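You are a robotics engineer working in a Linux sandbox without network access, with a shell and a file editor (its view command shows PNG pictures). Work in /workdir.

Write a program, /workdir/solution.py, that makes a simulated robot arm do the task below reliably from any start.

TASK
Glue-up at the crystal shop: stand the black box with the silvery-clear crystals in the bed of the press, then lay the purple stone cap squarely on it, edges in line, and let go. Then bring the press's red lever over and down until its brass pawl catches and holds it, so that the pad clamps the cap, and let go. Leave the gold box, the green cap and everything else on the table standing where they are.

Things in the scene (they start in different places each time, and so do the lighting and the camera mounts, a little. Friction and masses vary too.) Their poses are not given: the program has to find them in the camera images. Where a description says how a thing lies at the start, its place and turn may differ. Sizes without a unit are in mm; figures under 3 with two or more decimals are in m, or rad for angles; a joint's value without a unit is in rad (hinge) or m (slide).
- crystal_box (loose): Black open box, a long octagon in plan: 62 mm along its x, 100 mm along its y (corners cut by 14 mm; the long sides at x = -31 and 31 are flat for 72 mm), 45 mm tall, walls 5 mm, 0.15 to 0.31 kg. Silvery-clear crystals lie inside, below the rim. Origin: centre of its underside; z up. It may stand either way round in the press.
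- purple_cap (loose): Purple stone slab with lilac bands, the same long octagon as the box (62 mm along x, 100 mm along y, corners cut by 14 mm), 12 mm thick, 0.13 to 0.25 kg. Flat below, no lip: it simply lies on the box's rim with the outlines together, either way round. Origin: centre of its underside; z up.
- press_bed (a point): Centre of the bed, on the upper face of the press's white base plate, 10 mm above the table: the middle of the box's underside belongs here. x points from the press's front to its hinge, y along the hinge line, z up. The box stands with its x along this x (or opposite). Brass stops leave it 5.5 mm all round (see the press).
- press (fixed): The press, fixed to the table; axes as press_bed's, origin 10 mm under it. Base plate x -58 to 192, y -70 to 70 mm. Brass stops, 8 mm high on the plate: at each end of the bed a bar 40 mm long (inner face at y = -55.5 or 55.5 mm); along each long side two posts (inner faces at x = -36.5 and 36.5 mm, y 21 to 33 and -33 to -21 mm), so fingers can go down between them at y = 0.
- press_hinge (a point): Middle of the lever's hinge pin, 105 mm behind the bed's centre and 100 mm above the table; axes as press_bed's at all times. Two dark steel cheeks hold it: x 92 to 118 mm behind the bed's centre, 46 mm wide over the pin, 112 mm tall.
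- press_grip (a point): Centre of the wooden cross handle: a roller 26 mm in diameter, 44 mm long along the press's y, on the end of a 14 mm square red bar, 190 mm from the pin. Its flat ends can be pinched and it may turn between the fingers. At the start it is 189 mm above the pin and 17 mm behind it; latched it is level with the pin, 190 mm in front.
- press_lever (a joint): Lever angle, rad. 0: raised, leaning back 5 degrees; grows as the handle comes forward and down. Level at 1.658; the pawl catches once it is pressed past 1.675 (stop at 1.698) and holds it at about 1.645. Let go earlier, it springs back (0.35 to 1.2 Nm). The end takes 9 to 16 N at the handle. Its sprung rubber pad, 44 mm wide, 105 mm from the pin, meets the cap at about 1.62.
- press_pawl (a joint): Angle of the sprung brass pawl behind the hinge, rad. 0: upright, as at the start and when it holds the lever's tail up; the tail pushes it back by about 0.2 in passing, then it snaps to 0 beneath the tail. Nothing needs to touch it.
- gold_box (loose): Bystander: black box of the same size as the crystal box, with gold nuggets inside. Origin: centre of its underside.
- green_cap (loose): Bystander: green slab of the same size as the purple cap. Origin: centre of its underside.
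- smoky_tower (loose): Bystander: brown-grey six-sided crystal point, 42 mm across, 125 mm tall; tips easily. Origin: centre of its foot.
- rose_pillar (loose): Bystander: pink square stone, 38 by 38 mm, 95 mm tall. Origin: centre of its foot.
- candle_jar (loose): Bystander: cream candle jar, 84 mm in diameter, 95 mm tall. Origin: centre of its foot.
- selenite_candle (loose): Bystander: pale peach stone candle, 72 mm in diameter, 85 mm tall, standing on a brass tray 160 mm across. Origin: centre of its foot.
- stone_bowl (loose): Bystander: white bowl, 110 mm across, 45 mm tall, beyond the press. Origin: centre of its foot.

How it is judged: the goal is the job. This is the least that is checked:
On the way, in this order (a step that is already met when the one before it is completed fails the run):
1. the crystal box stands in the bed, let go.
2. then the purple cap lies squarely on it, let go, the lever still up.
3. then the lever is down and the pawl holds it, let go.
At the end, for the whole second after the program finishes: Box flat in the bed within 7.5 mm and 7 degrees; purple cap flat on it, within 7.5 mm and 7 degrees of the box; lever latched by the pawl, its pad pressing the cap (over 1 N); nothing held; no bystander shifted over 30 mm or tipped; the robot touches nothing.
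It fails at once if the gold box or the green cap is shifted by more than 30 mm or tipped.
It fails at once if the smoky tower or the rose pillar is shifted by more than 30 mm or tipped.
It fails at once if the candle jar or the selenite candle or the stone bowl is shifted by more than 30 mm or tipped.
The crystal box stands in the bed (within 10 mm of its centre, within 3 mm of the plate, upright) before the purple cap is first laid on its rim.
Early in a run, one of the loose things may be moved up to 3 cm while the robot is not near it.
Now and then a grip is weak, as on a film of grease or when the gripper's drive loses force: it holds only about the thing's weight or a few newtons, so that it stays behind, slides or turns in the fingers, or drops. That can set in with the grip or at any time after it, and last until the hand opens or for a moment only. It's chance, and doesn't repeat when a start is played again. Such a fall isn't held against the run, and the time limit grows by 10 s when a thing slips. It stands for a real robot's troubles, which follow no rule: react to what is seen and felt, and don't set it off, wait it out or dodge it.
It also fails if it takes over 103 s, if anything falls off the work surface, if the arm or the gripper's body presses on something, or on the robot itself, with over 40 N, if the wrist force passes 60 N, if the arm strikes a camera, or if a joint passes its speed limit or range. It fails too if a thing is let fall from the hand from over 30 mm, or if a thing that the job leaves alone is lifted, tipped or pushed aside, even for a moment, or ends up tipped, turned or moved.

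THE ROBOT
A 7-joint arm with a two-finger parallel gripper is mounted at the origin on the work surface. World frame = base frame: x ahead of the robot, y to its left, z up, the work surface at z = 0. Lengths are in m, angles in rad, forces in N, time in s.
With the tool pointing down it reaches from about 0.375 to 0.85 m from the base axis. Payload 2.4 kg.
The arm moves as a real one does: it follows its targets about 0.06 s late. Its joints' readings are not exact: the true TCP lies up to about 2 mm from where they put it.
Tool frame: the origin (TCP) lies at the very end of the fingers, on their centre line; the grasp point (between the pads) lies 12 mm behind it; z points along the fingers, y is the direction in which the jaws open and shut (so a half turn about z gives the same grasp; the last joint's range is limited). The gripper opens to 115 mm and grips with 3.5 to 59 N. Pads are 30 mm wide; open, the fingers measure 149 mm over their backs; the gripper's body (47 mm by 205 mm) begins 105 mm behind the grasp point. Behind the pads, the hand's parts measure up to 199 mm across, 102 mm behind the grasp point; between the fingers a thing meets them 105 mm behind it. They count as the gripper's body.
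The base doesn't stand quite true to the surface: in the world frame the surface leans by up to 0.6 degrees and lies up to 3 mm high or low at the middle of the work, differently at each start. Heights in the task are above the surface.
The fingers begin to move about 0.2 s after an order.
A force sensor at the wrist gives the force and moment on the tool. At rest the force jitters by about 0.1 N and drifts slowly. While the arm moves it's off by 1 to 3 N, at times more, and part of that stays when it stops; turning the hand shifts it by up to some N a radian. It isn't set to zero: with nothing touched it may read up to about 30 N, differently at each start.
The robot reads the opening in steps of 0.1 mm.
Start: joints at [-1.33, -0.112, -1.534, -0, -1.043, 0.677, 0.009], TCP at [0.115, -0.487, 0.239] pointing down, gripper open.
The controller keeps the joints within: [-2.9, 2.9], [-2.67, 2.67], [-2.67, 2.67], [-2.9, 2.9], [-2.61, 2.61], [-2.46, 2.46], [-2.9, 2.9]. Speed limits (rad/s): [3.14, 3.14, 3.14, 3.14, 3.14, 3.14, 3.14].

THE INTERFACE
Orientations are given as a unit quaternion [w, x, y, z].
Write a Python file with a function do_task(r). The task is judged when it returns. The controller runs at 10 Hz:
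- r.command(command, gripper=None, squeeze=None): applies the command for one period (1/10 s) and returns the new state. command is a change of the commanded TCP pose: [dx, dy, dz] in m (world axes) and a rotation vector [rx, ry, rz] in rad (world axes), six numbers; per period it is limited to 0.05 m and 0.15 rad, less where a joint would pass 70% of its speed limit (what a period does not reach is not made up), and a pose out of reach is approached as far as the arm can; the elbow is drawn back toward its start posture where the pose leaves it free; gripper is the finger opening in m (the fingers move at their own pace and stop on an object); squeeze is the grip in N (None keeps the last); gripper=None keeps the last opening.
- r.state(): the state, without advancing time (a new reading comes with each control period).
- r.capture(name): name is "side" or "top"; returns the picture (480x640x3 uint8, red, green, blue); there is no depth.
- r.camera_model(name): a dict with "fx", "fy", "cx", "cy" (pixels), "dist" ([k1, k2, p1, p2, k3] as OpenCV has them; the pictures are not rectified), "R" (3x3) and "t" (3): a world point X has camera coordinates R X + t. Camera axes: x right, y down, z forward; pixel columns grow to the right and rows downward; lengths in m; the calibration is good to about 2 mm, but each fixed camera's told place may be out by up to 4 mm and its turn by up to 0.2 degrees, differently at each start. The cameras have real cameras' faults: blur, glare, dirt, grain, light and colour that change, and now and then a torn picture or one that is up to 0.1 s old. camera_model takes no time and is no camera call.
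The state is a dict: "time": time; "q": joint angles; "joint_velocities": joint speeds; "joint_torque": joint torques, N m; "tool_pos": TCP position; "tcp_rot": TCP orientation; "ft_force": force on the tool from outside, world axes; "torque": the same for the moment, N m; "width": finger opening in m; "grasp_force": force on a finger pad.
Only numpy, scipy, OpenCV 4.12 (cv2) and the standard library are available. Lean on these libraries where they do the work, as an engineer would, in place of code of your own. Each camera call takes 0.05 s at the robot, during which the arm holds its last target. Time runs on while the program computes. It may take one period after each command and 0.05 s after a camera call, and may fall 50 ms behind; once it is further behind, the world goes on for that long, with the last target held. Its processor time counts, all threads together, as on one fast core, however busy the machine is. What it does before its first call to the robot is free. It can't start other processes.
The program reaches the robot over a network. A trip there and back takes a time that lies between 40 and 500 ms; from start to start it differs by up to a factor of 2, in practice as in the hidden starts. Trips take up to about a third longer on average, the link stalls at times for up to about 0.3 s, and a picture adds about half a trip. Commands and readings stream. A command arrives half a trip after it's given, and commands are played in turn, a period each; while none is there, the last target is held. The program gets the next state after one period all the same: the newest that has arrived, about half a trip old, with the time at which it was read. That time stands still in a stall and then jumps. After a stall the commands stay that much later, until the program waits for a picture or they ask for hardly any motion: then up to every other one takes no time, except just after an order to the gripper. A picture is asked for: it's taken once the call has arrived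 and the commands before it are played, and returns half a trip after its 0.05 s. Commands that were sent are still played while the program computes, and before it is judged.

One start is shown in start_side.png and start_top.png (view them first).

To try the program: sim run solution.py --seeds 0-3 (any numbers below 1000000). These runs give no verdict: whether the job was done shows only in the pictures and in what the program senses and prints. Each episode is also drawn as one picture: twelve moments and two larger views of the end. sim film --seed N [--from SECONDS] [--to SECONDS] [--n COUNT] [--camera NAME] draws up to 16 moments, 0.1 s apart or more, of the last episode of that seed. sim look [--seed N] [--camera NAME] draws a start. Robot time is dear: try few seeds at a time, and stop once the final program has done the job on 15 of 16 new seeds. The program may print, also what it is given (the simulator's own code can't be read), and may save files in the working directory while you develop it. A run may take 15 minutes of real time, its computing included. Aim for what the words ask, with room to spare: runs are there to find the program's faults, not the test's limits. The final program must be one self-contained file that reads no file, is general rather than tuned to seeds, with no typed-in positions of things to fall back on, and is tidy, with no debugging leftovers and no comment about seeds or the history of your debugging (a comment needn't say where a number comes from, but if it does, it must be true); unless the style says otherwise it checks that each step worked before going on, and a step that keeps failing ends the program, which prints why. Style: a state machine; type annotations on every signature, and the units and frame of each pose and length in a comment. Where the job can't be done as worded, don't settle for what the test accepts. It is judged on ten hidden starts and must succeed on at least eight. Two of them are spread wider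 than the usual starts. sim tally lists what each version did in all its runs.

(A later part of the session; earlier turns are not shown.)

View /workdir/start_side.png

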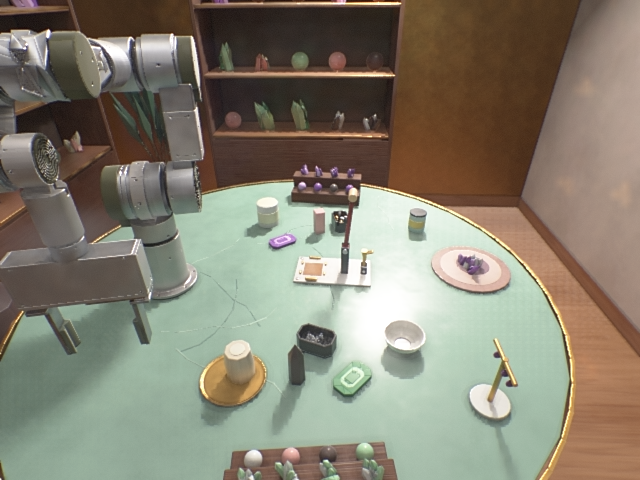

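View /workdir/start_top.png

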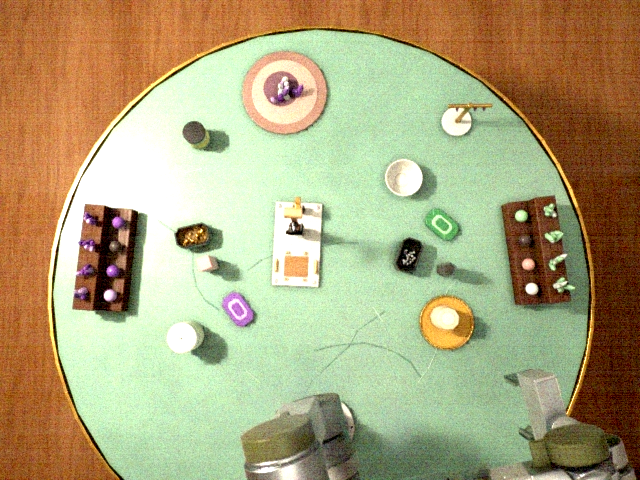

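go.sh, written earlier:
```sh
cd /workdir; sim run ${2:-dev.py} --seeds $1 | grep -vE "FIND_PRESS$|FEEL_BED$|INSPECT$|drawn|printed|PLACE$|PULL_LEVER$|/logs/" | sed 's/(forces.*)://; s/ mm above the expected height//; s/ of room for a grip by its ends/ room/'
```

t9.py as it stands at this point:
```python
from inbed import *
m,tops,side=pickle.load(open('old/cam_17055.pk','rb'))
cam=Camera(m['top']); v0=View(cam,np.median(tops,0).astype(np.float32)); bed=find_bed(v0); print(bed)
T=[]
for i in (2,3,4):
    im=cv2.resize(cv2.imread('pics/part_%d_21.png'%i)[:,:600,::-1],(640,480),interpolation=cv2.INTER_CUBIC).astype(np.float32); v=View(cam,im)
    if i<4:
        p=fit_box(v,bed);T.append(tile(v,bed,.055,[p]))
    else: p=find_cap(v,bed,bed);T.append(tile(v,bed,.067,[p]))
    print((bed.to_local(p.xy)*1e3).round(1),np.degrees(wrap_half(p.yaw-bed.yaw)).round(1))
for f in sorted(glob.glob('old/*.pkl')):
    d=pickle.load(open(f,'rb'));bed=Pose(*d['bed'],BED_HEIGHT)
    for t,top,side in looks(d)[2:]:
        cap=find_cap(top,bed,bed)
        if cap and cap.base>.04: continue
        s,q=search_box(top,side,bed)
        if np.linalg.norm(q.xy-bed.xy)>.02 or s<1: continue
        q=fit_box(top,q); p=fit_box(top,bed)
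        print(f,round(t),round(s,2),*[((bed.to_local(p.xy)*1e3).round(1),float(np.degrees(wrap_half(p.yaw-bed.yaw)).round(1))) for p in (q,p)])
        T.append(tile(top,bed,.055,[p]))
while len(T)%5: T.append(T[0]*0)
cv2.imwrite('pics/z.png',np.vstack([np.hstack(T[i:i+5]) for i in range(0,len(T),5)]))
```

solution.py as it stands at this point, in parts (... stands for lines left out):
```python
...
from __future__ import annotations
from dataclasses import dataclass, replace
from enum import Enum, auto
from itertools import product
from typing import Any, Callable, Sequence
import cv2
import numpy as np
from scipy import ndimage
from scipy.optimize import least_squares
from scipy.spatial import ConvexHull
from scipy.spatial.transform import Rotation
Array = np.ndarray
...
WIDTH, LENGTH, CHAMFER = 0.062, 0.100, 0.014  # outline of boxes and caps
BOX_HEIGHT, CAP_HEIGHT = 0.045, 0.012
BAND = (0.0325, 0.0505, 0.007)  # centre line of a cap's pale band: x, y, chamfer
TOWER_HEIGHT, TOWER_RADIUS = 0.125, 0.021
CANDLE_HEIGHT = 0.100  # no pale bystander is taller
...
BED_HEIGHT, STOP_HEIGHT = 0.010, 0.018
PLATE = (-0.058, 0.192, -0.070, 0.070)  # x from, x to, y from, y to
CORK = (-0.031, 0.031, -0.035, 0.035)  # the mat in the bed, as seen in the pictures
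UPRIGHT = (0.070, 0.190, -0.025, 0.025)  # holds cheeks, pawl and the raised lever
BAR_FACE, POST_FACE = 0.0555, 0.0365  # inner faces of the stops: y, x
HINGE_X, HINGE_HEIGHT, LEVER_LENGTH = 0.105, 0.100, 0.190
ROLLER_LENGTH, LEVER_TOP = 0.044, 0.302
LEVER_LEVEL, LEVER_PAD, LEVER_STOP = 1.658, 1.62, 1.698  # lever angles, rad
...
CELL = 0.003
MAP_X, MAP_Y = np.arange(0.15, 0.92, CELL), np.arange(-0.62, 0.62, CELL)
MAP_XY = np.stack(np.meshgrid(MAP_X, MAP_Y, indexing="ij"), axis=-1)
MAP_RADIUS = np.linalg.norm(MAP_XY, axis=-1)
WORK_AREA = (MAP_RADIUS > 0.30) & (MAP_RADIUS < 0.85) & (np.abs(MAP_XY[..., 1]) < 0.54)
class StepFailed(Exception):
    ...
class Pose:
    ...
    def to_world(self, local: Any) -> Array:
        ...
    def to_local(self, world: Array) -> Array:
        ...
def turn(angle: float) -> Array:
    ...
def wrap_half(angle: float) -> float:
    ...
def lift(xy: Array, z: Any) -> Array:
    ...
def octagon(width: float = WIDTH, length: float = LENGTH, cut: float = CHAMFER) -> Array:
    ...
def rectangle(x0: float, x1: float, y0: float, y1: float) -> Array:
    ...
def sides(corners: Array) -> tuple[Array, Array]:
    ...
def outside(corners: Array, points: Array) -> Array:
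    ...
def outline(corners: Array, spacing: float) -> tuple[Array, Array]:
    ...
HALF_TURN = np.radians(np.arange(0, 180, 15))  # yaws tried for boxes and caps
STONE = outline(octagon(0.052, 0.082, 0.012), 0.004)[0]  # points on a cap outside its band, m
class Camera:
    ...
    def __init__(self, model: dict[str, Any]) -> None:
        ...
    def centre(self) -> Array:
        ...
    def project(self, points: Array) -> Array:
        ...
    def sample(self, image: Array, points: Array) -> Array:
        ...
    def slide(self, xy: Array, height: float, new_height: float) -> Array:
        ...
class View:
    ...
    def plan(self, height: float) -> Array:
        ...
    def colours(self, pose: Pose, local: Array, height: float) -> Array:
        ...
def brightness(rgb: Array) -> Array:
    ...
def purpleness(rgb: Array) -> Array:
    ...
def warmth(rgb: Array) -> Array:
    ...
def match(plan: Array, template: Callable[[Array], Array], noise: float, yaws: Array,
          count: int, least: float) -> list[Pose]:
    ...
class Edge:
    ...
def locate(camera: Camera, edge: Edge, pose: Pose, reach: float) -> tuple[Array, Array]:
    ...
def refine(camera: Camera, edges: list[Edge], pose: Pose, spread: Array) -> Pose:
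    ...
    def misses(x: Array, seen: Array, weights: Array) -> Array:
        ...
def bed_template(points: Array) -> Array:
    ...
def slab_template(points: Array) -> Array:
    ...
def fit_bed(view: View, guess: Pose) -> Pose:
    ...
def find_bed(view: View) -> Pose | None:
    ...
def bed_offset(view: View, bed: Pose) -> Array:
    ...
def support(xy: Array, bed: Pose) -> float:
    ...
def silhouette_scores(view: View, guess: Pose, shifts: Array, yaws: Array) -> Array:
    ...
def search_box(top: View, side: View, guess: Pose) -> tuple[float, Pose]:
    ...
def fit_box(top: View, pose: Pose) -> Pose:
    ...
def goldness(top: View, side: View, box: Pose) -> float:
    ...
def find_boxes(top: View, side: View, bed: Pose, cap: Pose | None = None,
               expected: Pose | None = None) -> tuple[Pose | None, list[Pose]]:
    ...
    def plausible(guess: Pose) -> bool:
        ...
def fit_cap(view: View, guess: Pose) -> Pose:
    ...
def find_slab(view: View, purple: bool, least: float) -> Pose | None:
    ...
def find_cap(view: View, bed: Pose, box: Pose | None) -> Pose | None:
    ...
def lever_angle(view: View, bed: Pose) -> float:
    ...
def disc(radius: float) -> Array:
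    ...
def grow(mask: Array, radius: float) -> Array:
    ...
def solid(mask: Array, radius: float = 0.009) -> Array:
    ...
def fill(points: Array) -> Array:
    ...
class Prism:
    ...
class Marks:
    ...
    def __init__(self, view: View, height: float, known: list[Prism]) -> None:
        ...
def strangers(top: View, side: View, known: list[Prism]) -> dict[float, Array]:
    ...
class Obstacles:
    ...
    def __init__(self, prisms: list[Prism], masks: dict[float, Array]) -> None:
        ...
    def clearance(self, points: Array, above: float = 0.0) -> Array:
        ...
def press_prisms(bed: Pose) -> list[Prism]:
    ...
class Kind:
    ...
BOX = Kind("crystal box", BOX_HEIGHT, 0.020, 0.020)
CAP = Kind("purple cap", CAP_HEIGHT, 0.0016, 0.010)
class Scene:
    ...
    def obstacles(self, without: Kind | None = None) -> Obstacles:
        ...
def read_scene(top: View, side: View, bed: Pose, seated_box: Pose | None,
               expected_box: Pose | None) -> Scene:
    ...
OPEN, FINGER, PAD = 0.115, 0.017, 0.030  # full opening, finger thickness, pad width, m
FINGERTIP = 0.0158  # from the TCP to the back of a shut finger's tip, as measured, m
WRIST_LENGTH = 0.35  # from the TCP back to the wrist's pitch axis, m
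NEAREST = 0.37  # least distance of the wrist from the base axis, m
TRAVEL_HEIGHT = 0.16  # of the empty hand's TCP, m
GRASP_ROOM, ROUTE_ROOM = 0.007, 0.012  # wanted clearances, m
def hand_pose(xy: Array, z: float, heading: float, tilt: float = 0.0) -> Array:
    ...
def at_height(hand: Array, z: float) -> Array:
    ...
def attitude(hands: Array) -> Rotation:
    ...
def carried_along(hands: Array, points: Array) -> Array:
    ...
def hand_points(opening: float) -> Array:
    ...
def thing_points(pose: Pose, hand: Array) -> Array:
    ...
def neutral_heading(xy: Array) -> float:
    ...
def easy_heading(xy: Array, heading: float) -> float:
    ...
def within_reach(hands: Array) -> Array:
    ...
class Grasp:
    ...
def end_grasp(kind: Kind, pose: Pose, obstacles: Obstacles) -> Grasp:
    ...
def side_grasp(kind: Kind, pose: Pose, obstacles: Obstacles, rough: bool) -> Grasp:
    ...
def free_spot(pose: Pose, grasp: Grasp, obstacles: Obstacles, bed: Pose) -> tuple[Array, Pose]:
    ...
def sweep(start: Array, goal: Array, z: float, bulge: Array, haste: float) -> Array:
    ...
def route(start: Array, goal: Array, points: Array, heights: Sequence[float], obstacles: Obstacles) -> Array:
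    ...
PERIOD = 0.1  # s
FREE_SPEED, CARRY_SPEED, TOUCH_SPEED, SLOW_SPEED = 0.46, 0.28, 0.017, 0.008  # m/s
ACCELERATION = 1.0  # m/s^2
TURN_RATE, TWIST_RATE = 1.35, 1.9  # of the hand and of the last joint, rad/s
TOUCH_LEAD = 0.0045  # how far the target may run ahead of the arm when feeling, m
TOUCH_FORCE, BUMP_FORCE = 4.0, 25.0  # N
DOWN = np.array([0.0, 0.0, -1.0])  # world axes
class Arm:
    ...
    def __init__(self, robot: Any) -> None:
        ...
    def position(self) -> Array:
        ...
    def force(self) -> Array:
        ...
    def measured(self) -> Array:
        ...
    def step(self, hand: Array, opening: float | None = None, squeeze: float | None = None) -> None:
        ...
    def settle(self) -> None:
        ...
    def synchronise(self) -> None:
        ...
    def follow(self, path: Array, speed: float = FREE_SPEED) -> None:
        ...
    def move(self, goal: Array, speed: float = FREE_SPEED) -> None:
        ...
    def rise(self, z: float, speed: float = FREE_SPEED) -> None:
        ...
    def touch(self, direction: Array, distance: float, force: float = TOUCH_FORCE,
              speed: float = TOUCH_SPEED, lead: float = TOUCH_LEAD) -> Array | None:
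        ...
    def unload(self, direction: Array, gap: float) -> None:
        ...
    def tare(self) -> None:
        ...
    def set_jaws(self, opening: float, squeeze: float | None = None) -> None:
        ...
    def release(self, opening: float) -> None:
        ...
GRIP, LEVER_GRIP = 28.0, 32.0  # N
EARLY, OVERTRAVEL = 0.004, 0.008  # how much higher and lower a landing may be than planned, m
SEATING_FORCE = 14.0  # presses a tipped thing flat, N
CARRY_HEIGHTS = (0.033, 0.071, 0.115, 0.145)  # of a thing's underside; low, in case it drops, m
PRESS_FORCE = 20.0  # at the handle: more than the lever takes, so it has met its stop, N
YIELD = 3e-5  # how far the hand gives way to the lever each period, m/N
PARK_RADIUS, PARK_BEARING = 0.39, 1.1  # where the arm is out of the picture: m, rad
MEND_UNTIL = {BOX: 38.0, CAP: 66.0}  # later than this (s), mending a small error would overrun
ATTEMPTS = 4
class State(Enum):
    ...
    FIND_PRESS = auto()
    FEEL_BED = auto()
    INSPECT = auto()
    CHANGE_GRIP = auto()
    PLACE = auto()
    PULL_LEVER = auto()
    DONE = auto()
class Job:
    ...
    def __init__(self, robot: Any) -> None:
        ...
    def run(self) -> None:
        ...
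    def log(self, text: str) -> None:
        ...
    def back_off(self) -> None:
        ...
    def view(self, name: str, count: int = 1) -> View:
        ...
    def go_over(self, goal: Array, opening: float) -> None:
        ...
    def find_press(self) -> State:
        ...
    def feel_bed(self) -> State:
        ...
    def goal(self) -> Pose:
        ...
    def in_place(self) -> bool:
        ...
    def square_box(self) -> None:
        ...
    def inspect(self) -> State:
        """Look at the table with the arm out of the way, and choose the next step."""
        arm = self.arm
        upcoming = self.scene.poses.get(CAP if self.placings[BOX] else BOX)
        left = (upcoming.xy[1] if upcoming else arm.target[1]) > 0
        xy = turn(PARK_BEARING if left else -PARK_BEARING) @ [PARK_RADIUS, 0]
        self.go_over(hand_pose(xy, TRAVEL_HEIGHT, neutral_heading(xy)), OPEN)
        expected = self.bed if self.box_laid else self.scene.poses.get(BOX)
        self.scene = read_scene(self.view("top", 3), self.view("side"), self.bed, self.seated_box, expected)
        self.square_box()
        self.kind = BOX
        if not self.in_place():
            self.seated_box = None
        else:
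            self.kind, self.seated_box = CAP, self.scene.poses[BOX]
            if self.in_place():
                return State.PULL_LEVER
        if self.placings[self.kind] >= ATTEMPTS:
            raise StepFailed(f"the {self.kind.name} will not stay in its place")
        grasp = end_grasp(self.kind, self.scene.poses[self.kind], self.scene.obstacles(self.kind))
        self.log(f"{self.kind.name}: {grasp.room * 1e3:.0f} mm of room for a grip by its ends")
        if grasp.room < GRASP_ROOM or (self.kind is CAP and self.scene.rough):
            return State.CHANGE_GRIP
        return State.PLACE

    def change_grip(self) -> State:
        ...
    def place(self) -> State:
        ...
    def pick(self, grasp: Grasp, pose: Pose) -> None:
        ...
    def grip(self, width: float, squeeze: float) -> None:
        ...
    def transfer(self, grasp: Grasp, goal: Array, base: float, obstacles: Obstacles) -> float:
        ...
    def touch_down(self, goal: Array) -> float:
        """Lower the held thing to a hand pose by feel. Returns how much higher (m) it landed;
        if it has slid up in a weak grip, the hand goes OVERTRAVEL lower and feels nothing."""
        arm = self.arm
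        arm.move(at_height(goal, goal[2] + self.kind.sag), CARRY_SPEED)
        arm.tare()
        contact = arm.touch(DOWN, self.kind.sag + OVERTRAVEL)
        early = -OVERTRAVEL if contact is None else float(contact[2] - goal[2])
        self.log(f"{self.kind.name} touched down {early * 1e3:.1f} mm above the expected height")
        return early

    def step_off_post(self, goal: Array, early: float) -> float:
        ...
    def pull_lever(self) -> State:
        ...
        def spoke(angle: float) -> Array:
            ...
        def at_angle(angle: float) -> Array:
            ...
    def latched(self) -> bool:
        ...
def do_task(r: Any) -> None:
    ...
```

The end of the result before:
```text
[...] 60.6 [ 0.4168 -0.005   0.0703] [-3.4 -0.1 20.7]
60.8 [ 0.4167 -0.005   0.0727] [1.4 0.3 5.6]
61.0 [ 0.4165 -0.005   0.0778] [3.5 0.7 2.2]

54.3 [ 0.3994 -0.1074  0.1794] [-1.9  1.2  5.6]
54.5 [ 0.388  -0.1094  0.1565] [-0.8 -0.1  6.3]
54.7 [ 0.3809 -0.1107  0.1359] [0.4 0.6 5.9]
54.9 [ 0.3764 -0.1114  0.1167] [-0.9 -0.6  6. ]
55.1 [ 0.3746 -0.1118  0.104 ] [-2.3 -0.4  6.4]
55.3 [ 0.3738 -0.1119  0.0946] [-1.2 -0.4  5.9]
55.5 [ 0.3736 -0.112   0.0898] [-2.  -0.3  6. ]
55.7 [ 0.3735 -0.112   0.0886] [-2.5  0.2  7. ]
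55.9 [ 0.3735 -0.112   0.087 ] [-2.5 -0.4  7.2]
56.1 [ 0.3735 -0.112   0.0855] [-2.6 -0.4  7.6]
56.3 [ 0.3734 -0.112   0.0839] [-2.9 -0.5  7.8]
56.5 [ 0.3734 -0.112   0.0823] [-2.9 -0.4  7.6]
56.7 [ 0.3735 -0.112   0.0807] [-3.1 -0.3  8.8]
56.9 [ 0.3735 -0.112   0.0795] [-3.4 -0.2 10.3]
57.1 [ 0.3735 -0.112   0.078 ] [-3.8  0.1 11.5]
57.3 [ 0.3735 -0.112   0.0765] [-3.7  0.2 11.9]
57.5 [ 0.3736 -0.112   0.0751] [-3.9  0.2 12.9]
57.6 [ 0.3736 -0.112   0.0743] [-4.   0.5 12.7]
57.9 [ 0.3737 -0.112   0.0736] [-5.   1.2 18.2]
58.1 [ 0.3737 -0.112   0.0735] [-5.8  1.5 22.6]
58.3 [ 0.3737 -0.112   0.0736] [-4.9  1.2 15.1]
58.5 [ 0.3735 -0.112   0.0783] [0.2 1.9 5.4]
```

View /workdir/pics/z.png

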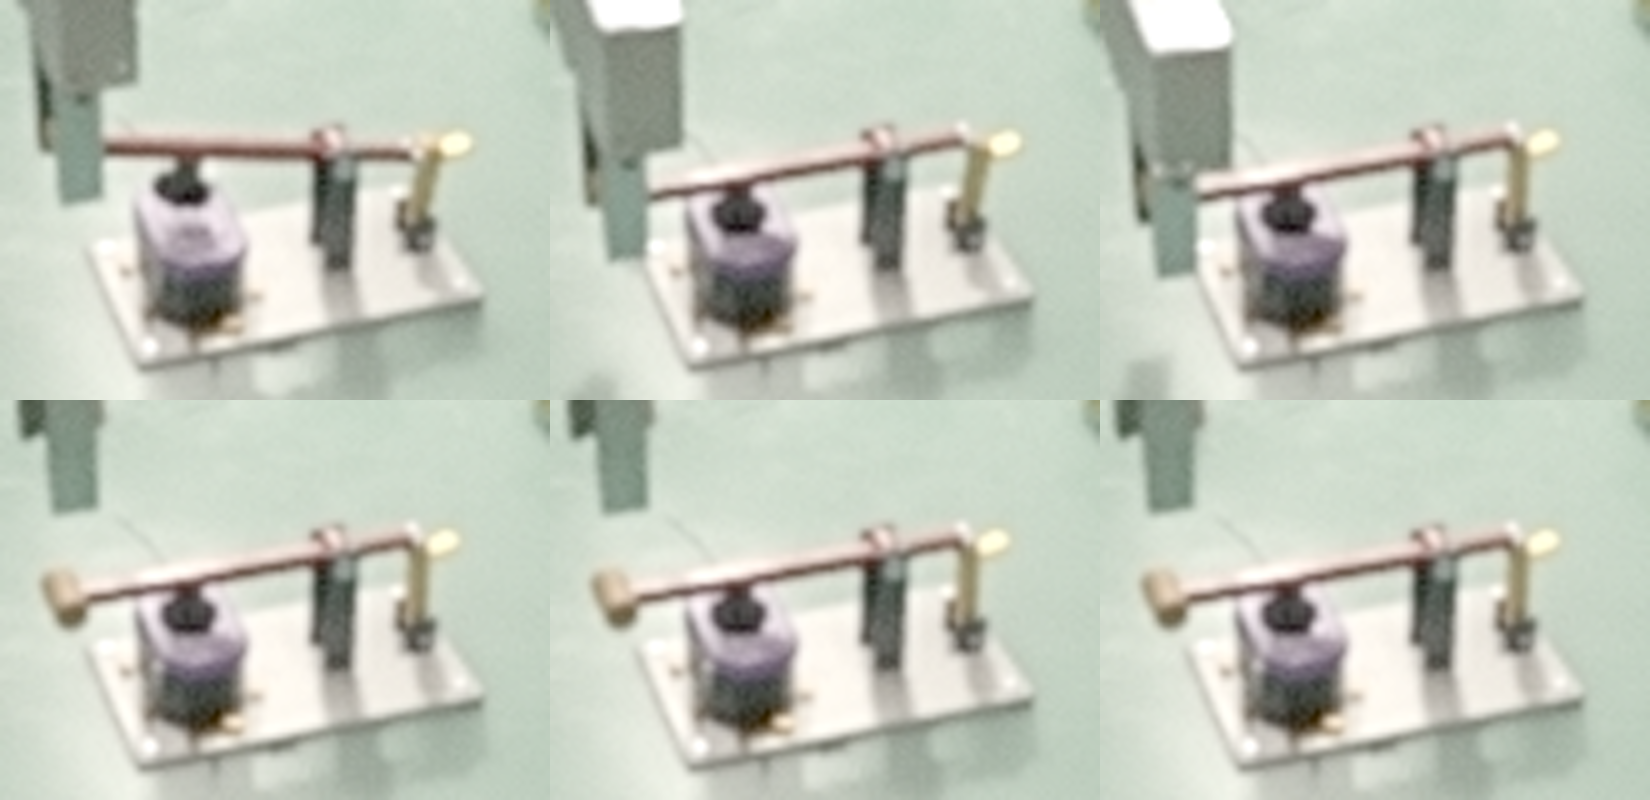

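```bash
cd /workdir && cat > inj3.txt <<'EOF'

_st=Arm.step
_cnt={'lever':0}
Job.inspect=lambda s: State.PULL_LEVER
def _step(self,hand,opening=None,squeeze=None):
    if self.holding and self.opening<0.04:
        _cnt['lever']+=1
        if _cnt['lever']==30:
            print('inject slip'); o=self.opening; self.holding=False
            _st(self,hand,0.047,squeeze); self.opening=o; self.holding=True; return
    return _st(self,hand,opening,squeeze)
Arm.step=_step
EOF
cat solution.py inj3.txt wrap.txt > dev.py; sh go.sh 22; sim film --seed 22 --from 18 --to 42 --n 16
```

```text
seed 22: ran (39.03 s, 0.62 s of it while the program computed)
  peaks  {'wrist_N': 26.91, 'joint_speed': 0.34}
     13.3 s  bed felt [-0.3  1.8] mm from where it was seen, table at -2.2 mm
    inject slip
     24.9 s  lever seen at 0.00 rad
     24.9 s  PULL_LEVER failed: the pawl did not hold the lever
     26.4 s  lever seen at 0.00 rad
     37.5 s  lever seen at 1.65 rad
     37.5 s  done: the cap is clamped on the box
1 run
picture: /workdir/pics/part_9_22.png
```

View /workdir/pics/part_9_22.png

```bash
cd /workdir && mv logs/* old/; sim run solution.py --seeds 24-29 | grep -vE "FIND_PRESS$|FEEL_BED$|INSPECT$|printed|PLACE$|PULL_LEVER$" | sed 's/(forces.*)://; s/ mm above the expected height//; s/ of room for a grip by its ends/ room/'; sim tally | tail -1
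```

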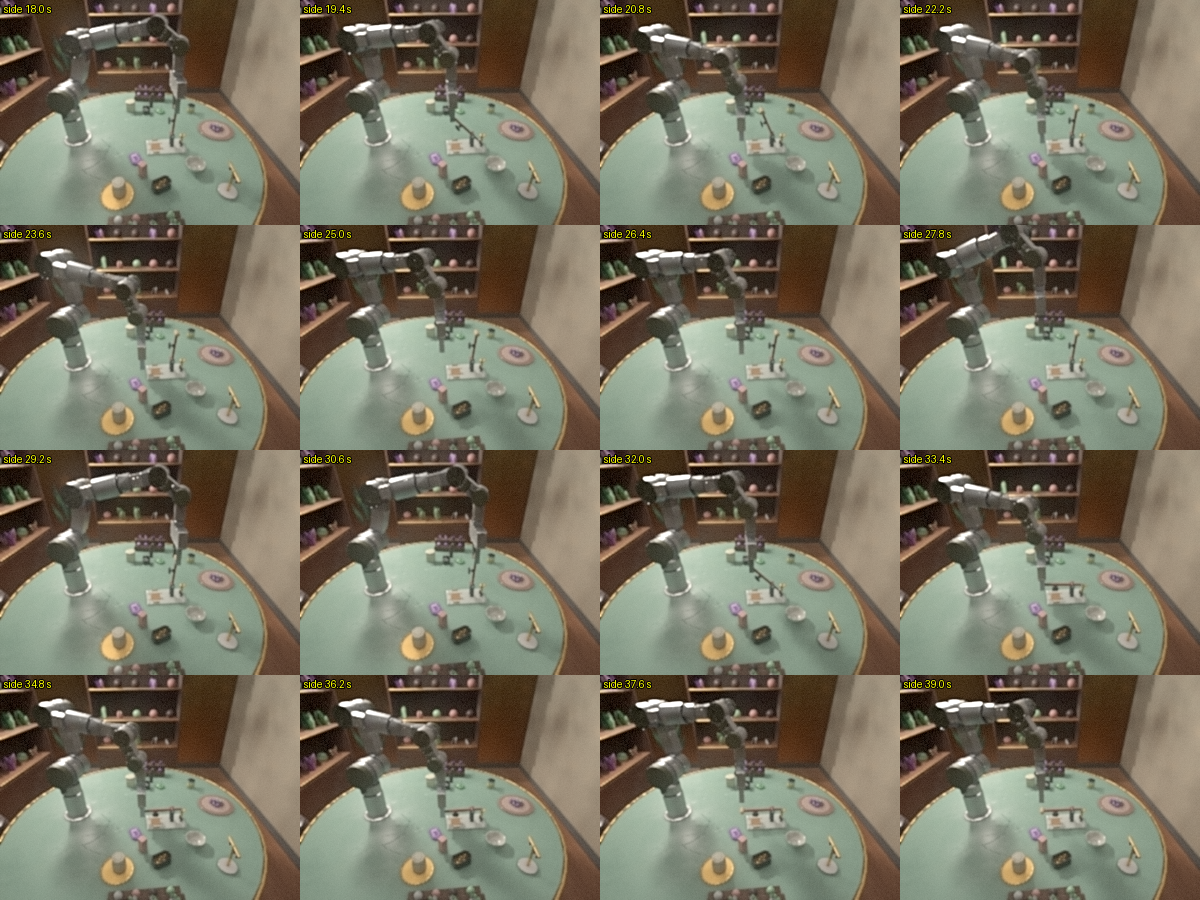

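```text
seed 24: ran (65.79 s, 1.84 s of it while the program computed)
  peaks  {'wrist_N': 29.53, 'joint_speed': 0.35}
     13.4 s  bed felt [ 2.8 -6.1] mm from where it was seen, table at -1.0 mm
     16.6 s  crystal box: 68 mm room
     29.3 s  crystal box touched down -4.5
     33.9 s  crystal box is off by [-0.6 -0. ] mm, 0.0 degrees
     33.9 s  purple cap: 16 mm room
     45.7 s  purple cap touched down 0.6
     50.2 s  purple cap is off by [-0.3 -0.3] mm, -0.2 degrees
     64.2 s  lever seen at 1.70 rad
     64.2 s  done: the cap is clamped on the box
seed 25: ran (66.61 s, 2.19 s of it while the program computed)
  peaks  {'wrist_N': 33.85, 'joint_speed': 0.44}
     13.1 s  bed felt [2.7 0.4] mm from where it was seen, table at 0.1 mm
     16.4 s  crystal box: 95 mm room
     28.5 s  crystal box touched down 0.2
     32.9 s  crystal box is off by [0.3 0. ] mm, 0.0 degrees
     32.9 s  purple cap: 16 mm room
     46.2 s  purple cap touched down 1.0
     50.6 s  purple cap is off by [-0.2  0. ] mm, -0.4 degrees
     64.8 s  lever seen at 1.65 rad
     64.8 s  done: the cap is clamped on the box
seed 26: ran (59.87 s, 1.41 s of it while the program computed)
  peaks  {'wrist_N': 27.99, 'joint_speed': 0.35}
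     11.9 s  bed felt [ 3.3 -1. ] mm from where it was seen, table at -3.4 mm
     15.0 s  crystal box: 24 mm room
     26.5 s  crystal box touched down -1.9
     30.7 s  crystal box is off by [ 0.9 -0. ] mm, 0.0 degrees
     30.7 s  purple cap: 15 mm room
     41.2 s  purple cap touched down 0.9
     45.3 s  purple cap is off by [-1.9 -0.2] mm, -0.6 degrees
     58.3 s  lever seen at 1.65 rad
     58.3 s  done: the cap is clamped on the box
seed 27: ran (63.46 s, 1.16 s of it while the program computed)
  peaks  {'wrist_N': 31.88, 'joint_speed': 0.36}
     13.2 s  bed felt [-5.2  3.4] mm from where it was seen, table at 1.2 mm
     16.1 s  crystal box: 19 mm room
     27.1 s  crystal box touched down 0.3
     31.9 s  crystal box is off by [0.3 0. ] mm, 0.0 degrees
     31.9 s  purple cap: 50 mm room
     43.9 s  purple cap touched down 0.4
     48.3 s  purple cap is off by [-1.   0.6] mm, 0.2 degrees
     61.9 s  lever seen at 1.65 rad
     61.9 s  done: the cap is clamped on the box
seed 28: ran (62.3 s, 1.63 s of it while the program computed)
  peaks  {'wrist_N': 26.94, 'joint_speed': 0.58}
     12.8 s  bed felt [ 1.1 -2.3] mm from where it was seen, table at 1.6 mm
     15.8 s  crystal box: 35 mm room
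     27.0 s  crystal box touched down -1.0
     31.5 s  crystal box is off by [-1.4  0. ] mm, 0.0 degrees
     31.5 s  purple cap: 16 mm room
     42.8 s  purple cap touched down 0.5
     47.2 s  purple cap is off by [-1.8  0.8] mm, 0.1 degrees
     60.7 s  lever seen at 1.65 rad
     60.7 s  done: the cap is clamped on the box
seed 29: ran (76.97 s, 1.74 s of it while the program computed)
  peaks  {'wrist_N': 29.33, 'joint_speed': 0.58}
     14.0 s  bed felt [-0.5 -0.2] mm from where it was seen, table at 0.1 mm
     16.9 s  crystal box: 23 mm room
     28.4 s  crystal box touched down 2.2
     33.0 s  crystal box is off by [0.4 0. ] mm, 0.0 degrees
     33.0 s  purple cap: -6 mm room
     33.0 s  CHANGE_GRIP
     43.8 s  purple cap touched down 1.6
     56.8 s  purple cap touched down 0.2
     61.4 s  purple cap is off by [-0.8  0.1] mm, -0.1 degrees
     75.3 s  lever seen at 1.65 rad
     75.3 s  done: the cap is clamped on the box
seed 24 drawn, picture: /workdir/pics/film_53_24.png
seed 25 drawn, picture: /workdir/pics/film_53_25.png
seed 26 drawn, picture: /workdir/pics/film_53_26.png
seed 27 drawn, picture: /workdir/pics/film_53_27.png
seed 28 drawn, picture: /workdir/pics/film_53_28.png
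seed 29 drawn, picture: /workdir/pics/film_53_29.png
6 run
version 15, solution.py as it stands: 6 runs, on seeds 24-29; peak wrist force 34 N, highest fall 0 mm, largest shift of a thing to be left alone 0 mm
```

```bash
cd /workdir && cat > ends.py <<'EOF'
import cv2,sys,numpy as np
T=[]
for f in sys.argv[1:]:
    im=cv2.imread(f)[675:]; s=im[150:430,720:1120]; t=im[90:370,130:470]
    a=np.hstack([t,s]); cv2.putText(a,f[-6:-4],(5,20),0,.7,(0,255,255),2); T.append(cv2.resize(a,None,fx=1.3,fy=1.3,interpolation=cv2.INTER_CUBIC))
if len(T)%2: T.append(T[0]*0)
cv2.imwrite('pics/z.png',np.vstack([np.hstack(T[i:i+2]) for i in range(0,len(T),2)]))
EOF
python ends.py pics/film_53_2*.png
```

View /workdir/pics/z.png

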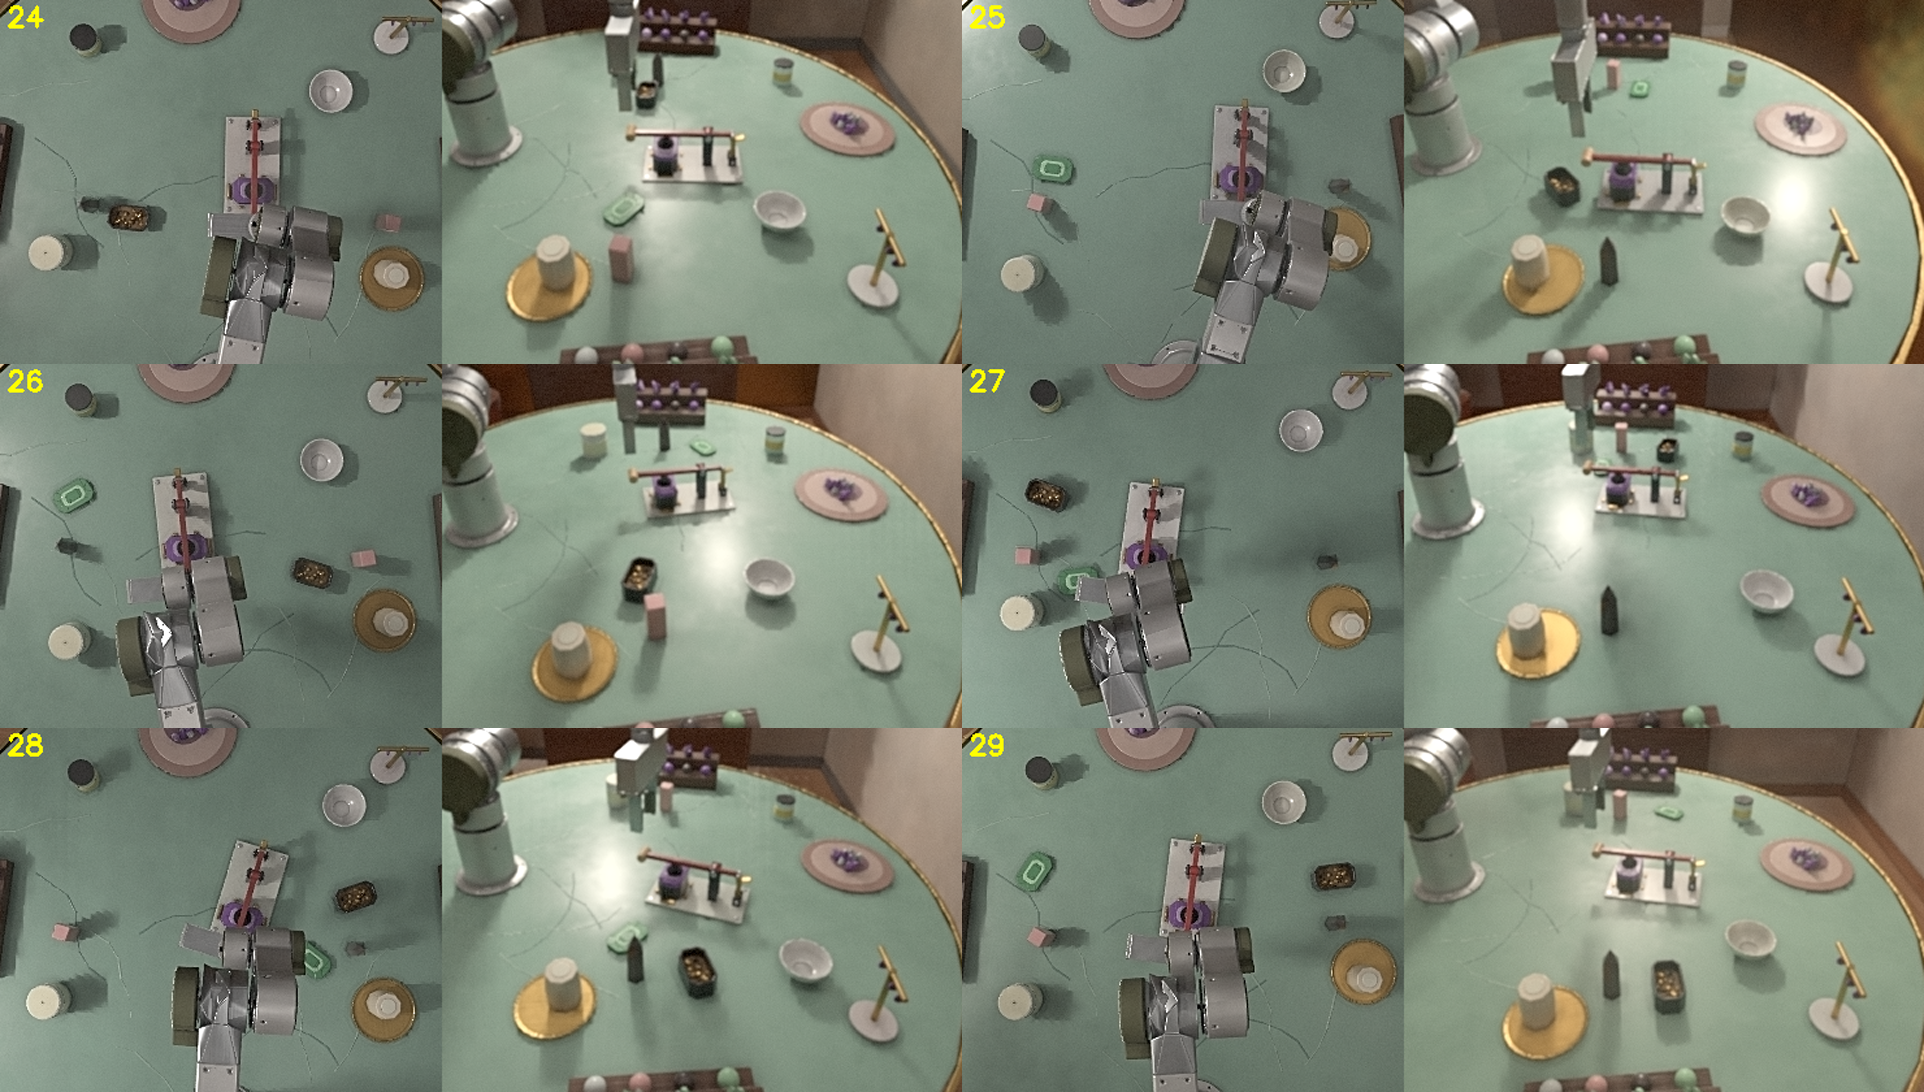

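```bash
cd /workdir && cat > go2.sh <<'EOF'
sim run solution.py --seeds $1 | grep -vE "FIND_PRESS$|FEEL_BED$|INSPECT$|printed|drawn|PLACE$|PULL_LEVER$" | sed 's/(forces.*)://; s/ mm above the expected height//; s/ of room for a grip by its ends/ room/'; sim tally | tail -1
EOF
sh go2.sh 30-34; python ends.py pics/film_*_3[0-4].png
```

View /workdir/pics/z.png

```text
seed 30: ran (65.2 s, 1.38 s of it while the program computed)
  peaks  {'wrist_N': 29.53, 'joint_speed': 0.36}
     13.3 s  bed felt [2.1 0.8] mm from where it was seen, table at -2.0 mm
     16.3 s  crystal box: 34 mm room
     28.1 s  crystal box touched down 0.4
     32.7 s  crystal box is off by [-0.1 -0. ] mm, 0.0 degrees
     32.7 s  purple cap: 28 mm room
     45.2 s  purple cap touched down -0.1
     49.7 s  purple cap is off by [-1.5 -0. ] mm, -0.3 degrees
     63.5 s  lever seen at 1.65 rad
     63.5 s  done: the cap is clamped on the box
seed 31: ran (88.73 s, 3.86 s of it while the program computed)
  peaks  {'wrist_N': 27.31, 'joint_speed': 0.46}
     14.5 s  bed felt [-7.5 -1. ] mm from where it was seen, table at -0.2 mm
     17.6 s  crystal box: 67 mm room
     28.7 s  crystal box touched down -0.6
     33.2 s  crystal box is off by [0.4 0. ] mm, 0.0 degrees
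     33.2 s  purple cap: -4 mm room
     33.2 s  CHANGE_GRIP
     44.6 s  purple cap touched down -0.9
     54.2 s  PLACE failed: the grip was lost
     58.9 s  crystal box is off by [0.4 0. ] mm, 0.0 degrees
     58.9 s  purple cap: 23 mm room
     69.5 s  purple cap touched down -0.8
     73.7 s  purple cap is off by [-0.1 -0.3] mm, 0.1 degrees
     87.1 s  lever seen at 1.70 rad
     87.1 s  done: the cap is clamped on the box
seed 32: ran (76.88 s, 2.45 s of it while the program computed)
  peaks  {'wrist_N': 26.35, 'joint_speed': 0.54}
     13.1 s  bed felt [ 1.6 -5.7] mm from where it was seen, table at 0.2 mm
     16.2 s  crystal box: 32 mm room
     28.0 s  crystal box touched down -0.1
     32.8 s  crystal box is off by [-0.1  0. ] mm, 0.0 degrees
     32.8 s  purple cap: -9 mm room
     32.8 s  CHANGE_GRIP
     44.3 s  purple cap touched down 0.3
     57.3 s  purple cap touched down -0.2
     61.7 s  purple cap is off by [-1.1  0.7] mm, 0.1 degrees
     75.2 s  lever seen at 1.65 rad
     75.2 s  done: the cap is clamped on the box
seed 33: ran (76.59 s, 2.23 s of it while the program computed)
  peaks  {'wrist_N': 30.75, 'joint_speed': 0.53}
     13.9 s  bed felt [-0.6  0.1] mm from where it was seen, table at -2.0 mm
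     16.8 s  crystal box: -12 mm room
     16.8 s  CHANGE_GRIP
     27.8 s  crystal box touched down -1.2
     39.8 s  crystal box touched down -0.9
     44.6 s  crystal box is off by [-0.2 -0. ] mm, 0.0 degrees
     44.6 s  purple cap: 13 mm room
     56.5 s  purple cap touched down 2.0
     61.0 s  purple cap is off by [1.3 0.3] mm, -0.3 degrees
     75.0 s  lever seen at 1.65 rad
     75.0 s  done: the cap is clamped on the box
seed 34: ran (84.72 s, 1.79 s of it while the program computed)
  peaks  {'wrist_N': 38.01, 'joint_speed': 0.56}
     12.3 s  bed felt [-1.7  2.9] mm from where it was seen, table at -3.8 mm
     15.6 s  crystal box: 77 mm room
     23.4 s  PLACE failed: the grip was lost
     28.5 s  crystal box: 77 mm room
     39.6 s  crystal box touched down -2.2
     44.2 s  crystal box is off by [2.5 0. ] mm, 0.0 degrees
     44.2 s  purple cap: 6 mm room
     44.2 s  CHANGE_GRIP
     54.5 s  purple cap touched down -1.0
     66.0 s  purple cap touched down -1.0
     70.3 s  purple cap is off by [-0.7  0.4] mm, -0.5 degrees
     83.1 s  lever seen at 1.65 rad
     83.1 s  done: the cap is clamped on the box
5 run
version 15, solution.py as it stands: 11 runs, on seeds 24-34; peak wrist force 38 N, highest fall 1 mm, largest shift of a thing to be left alone 0 mm
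```

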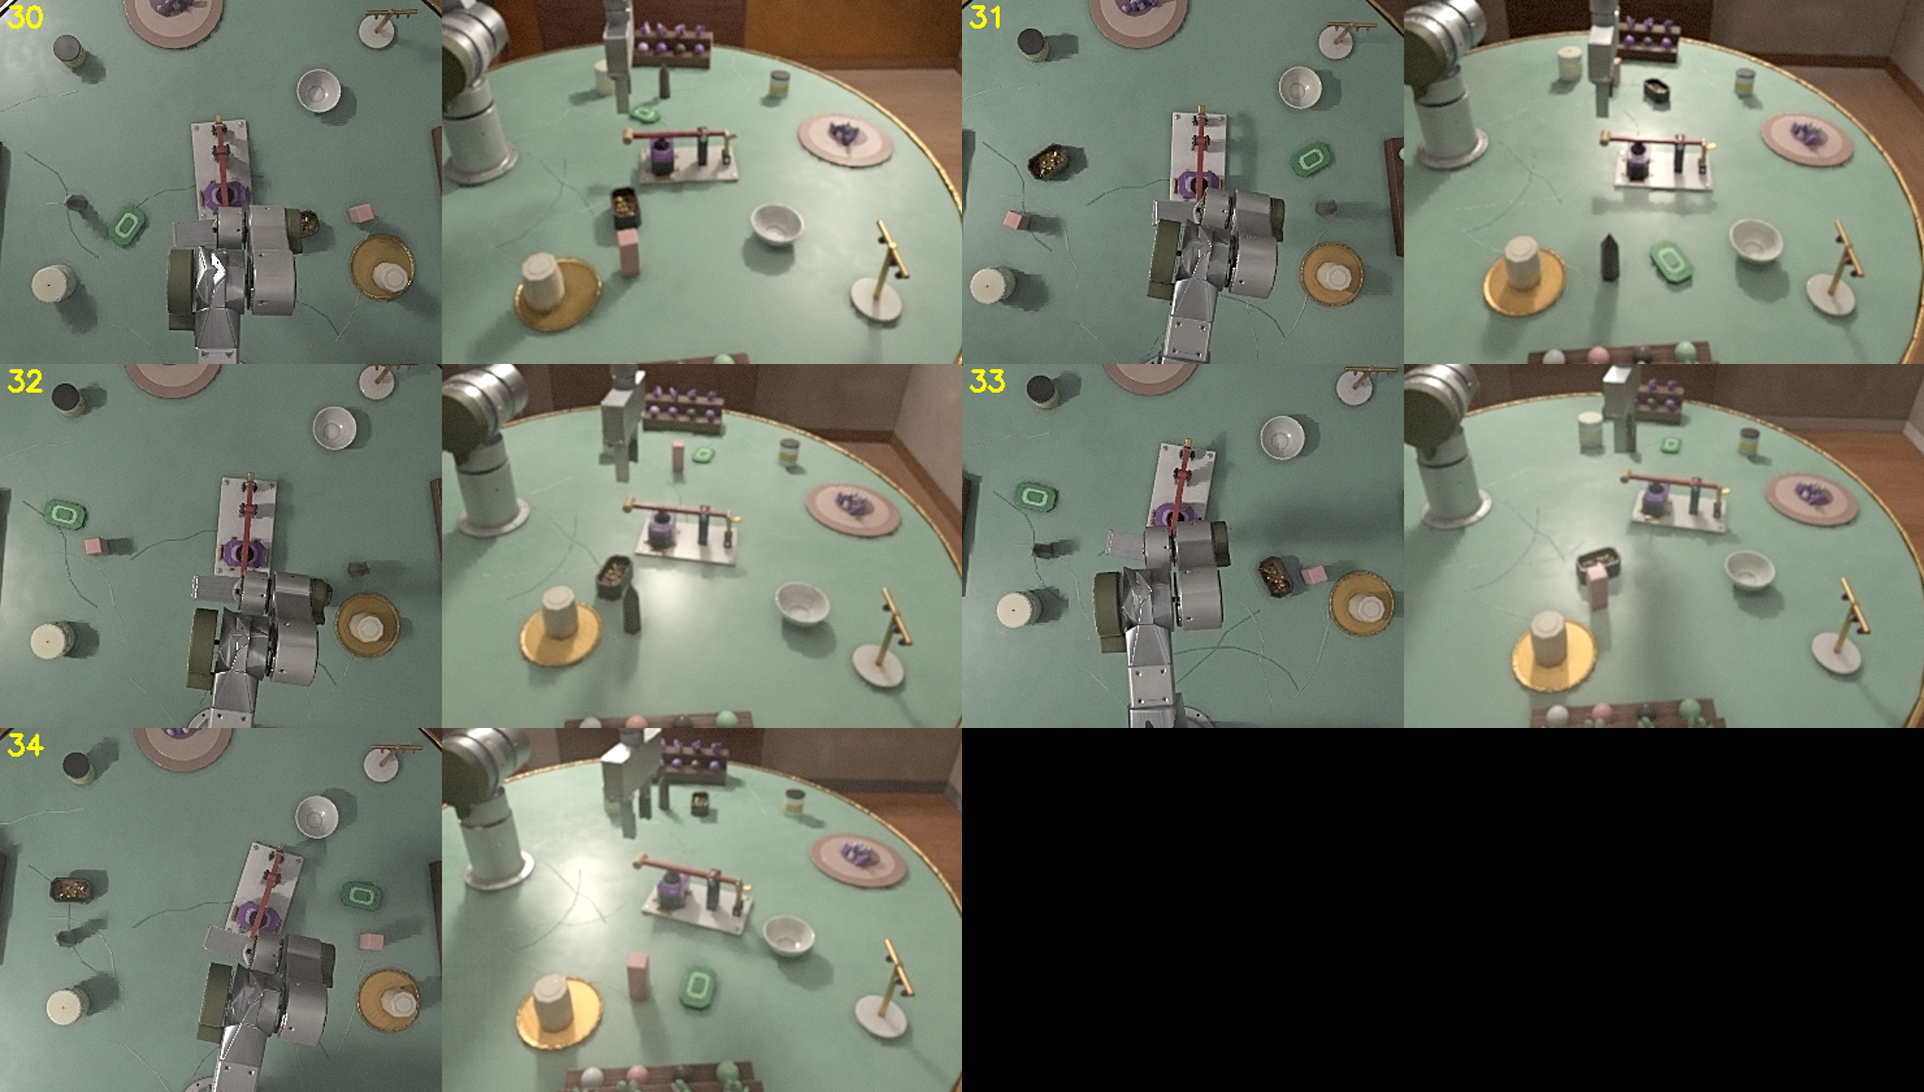

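```bash
cd /workdir && sh go2.sh 35-39; python ends.py pics/film_*_3[5-9].png
```

View /workdir/pics/z.png

```text
seed 35: ran (58.98 s, 1.71 s of it while the program computed)
  peaks  {'wrist_N': 28.5, 'joint_speed': 0.39}
     12.0 s  bed felt [-1.4 -1.2] mm from where it was seen, table at -0.2 mm
     14.9 s  crystal box: 34 mm room
     25.8 s  crystal box touched down 0.5
     29.9 s  crystal box is off by [0. 0.] mm, 0.0 degrees
     29.9 s  purple cap: 16 mm room
     40.1 s  purple cap touched down 0.0
     44.3 s  purple cap is off by [-0.5  0.2] mm, -0.4 degrees
     57.4 s  lever seen at 1.65 rad
     57.4 s  done: the cap is clamped on the box
seed 36: ran (61.58 s, 1.22 s of it while the program computed)
  peaks  {'wrist_N': 28.19, 'joint_speed': 0.34}
     11.9 s  bed felt [0.8 3.1] mm from where it was seen, table at 1.0 mm
     15.1 s  crystal box: 13 mm room
     27.0 s  crystal box touched down -0.3
     31.5 s  crystal box is off by [ 0. -0.] mm, 0.0 degrees
     31.5 s  purple cap: 9 mm room
     42.1 s  purple cap touched down 0.4
     46.5 s  purple cap is off by [-0.6 -0.4] mm, -1.0 degrees
     59.9 s  lever seen at 1.65 rad
     59.9 s  done: the cap is clamped on the box
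seed 37: ran (86.13 s, 2.24 s of it while the program computed)
  peaks  {'wrist_N': 32.45, 'joint_speed': 0.55}
     13.1 s  bed felt [-3.   1.2] mm from where it was seen, table at -1.4 mm
     16.0 s  crystal box: 28 mm room
     27.6 s  crystal box touched down 0.1
     32.1 s  crystal box is off by [-1.6 -0. ] mm, 0.0 degrees
     32.1 s  purple cap: -11 mm room
     32.1 s  CHANGE_GRIP
     39.8 s  CHANGE_GRIP failed: the grip was lost
     44.1 s  crystal box is off by [-1.6  0. ] mm, 0.0 degrees
     44.1 s  purple cap: -11 mm room
     44.1 s  CHANGE_GRIP
     55.1 s  purple cap touched down 0.0
     66.4 s  purple cap touched down -0.3
     70.9 s  purple cap is off by [-0.6  0.9] mm, 1.2 degrees
     84.5 s  lever seen at 1.65 rad
     84.5 s  done: the cap is clamped on the box
seed 38: ran (66.18 s, 1.68 s of it while the program computed)
  peaks  {'wrist_N': 31.43, 'joint_speed': 0.56}
     14.0 s  bed felt [-2.6 -1.8] mm from where it was seen, table at -0.8 mm
     17.0 s  crystal box: 49 mm room
     28.5 s  crystal box touched down -1.6
     33.2 s  crystal box is off by [ 0.2 -0. ] mm, 0.0 degrees
     33.2 s  purple cap: 25 mm room
     45.7 s  purple cap touched down 0.5
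     50.3 s  purple cap is off by [-2.5  0.1] mm, -0.5 degrees
     64.5 s  lever seen at 1.65 rad
     64.5 s  done: the cap is clamped on the box
seed 39: ran (66.31 s, 1.52 s of it while the program computed)
  peaks  {'wrist_N': 29.45, 'joint_speed': 0.35}
     13.1 s  bed felt [-2.1  2.2] mm from where it was seen, table at -1.0 mm
     16.1 s  crystal box: 30 mm room
     29.0 s  crystal box touched down -4.1
     33.6 s  crystal box is off by [ 0.3 -0. ] mm, 0.0 degrees
     33.6 s  purple cap: 44 mm room
     46.7 s  purple cap touched down 0.6
     51.1 s  purple cap is off by [-1.   0.1] mm, -0.0 degrees
     64.7 s  lever seen at 1.65 rad
     64.7 s  done: the cap is clamped on the box
5 run
version 15, solution.py as it stands: 16 runs, on seeds 24-39; peak wrist force 38 N, highest fall 1 mm, largest shift of a thing to be left alone 0 mm
```

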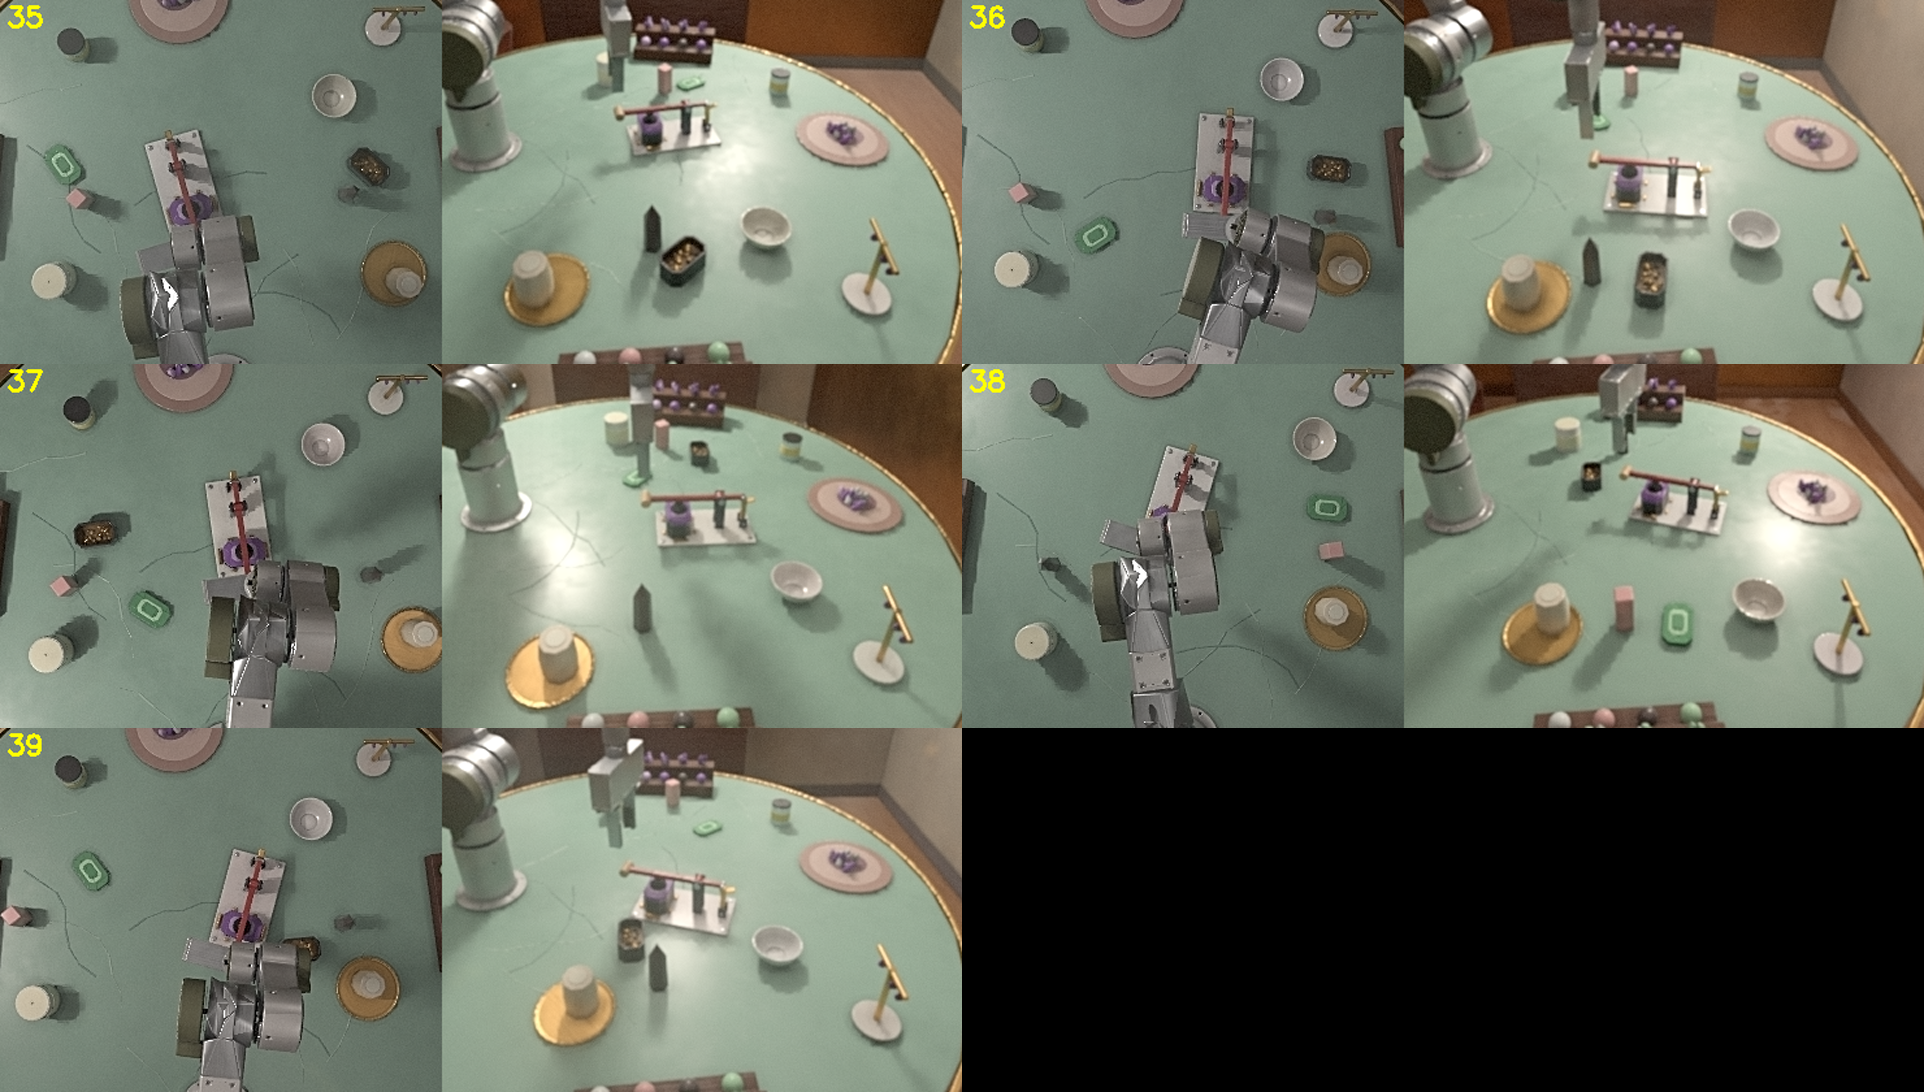

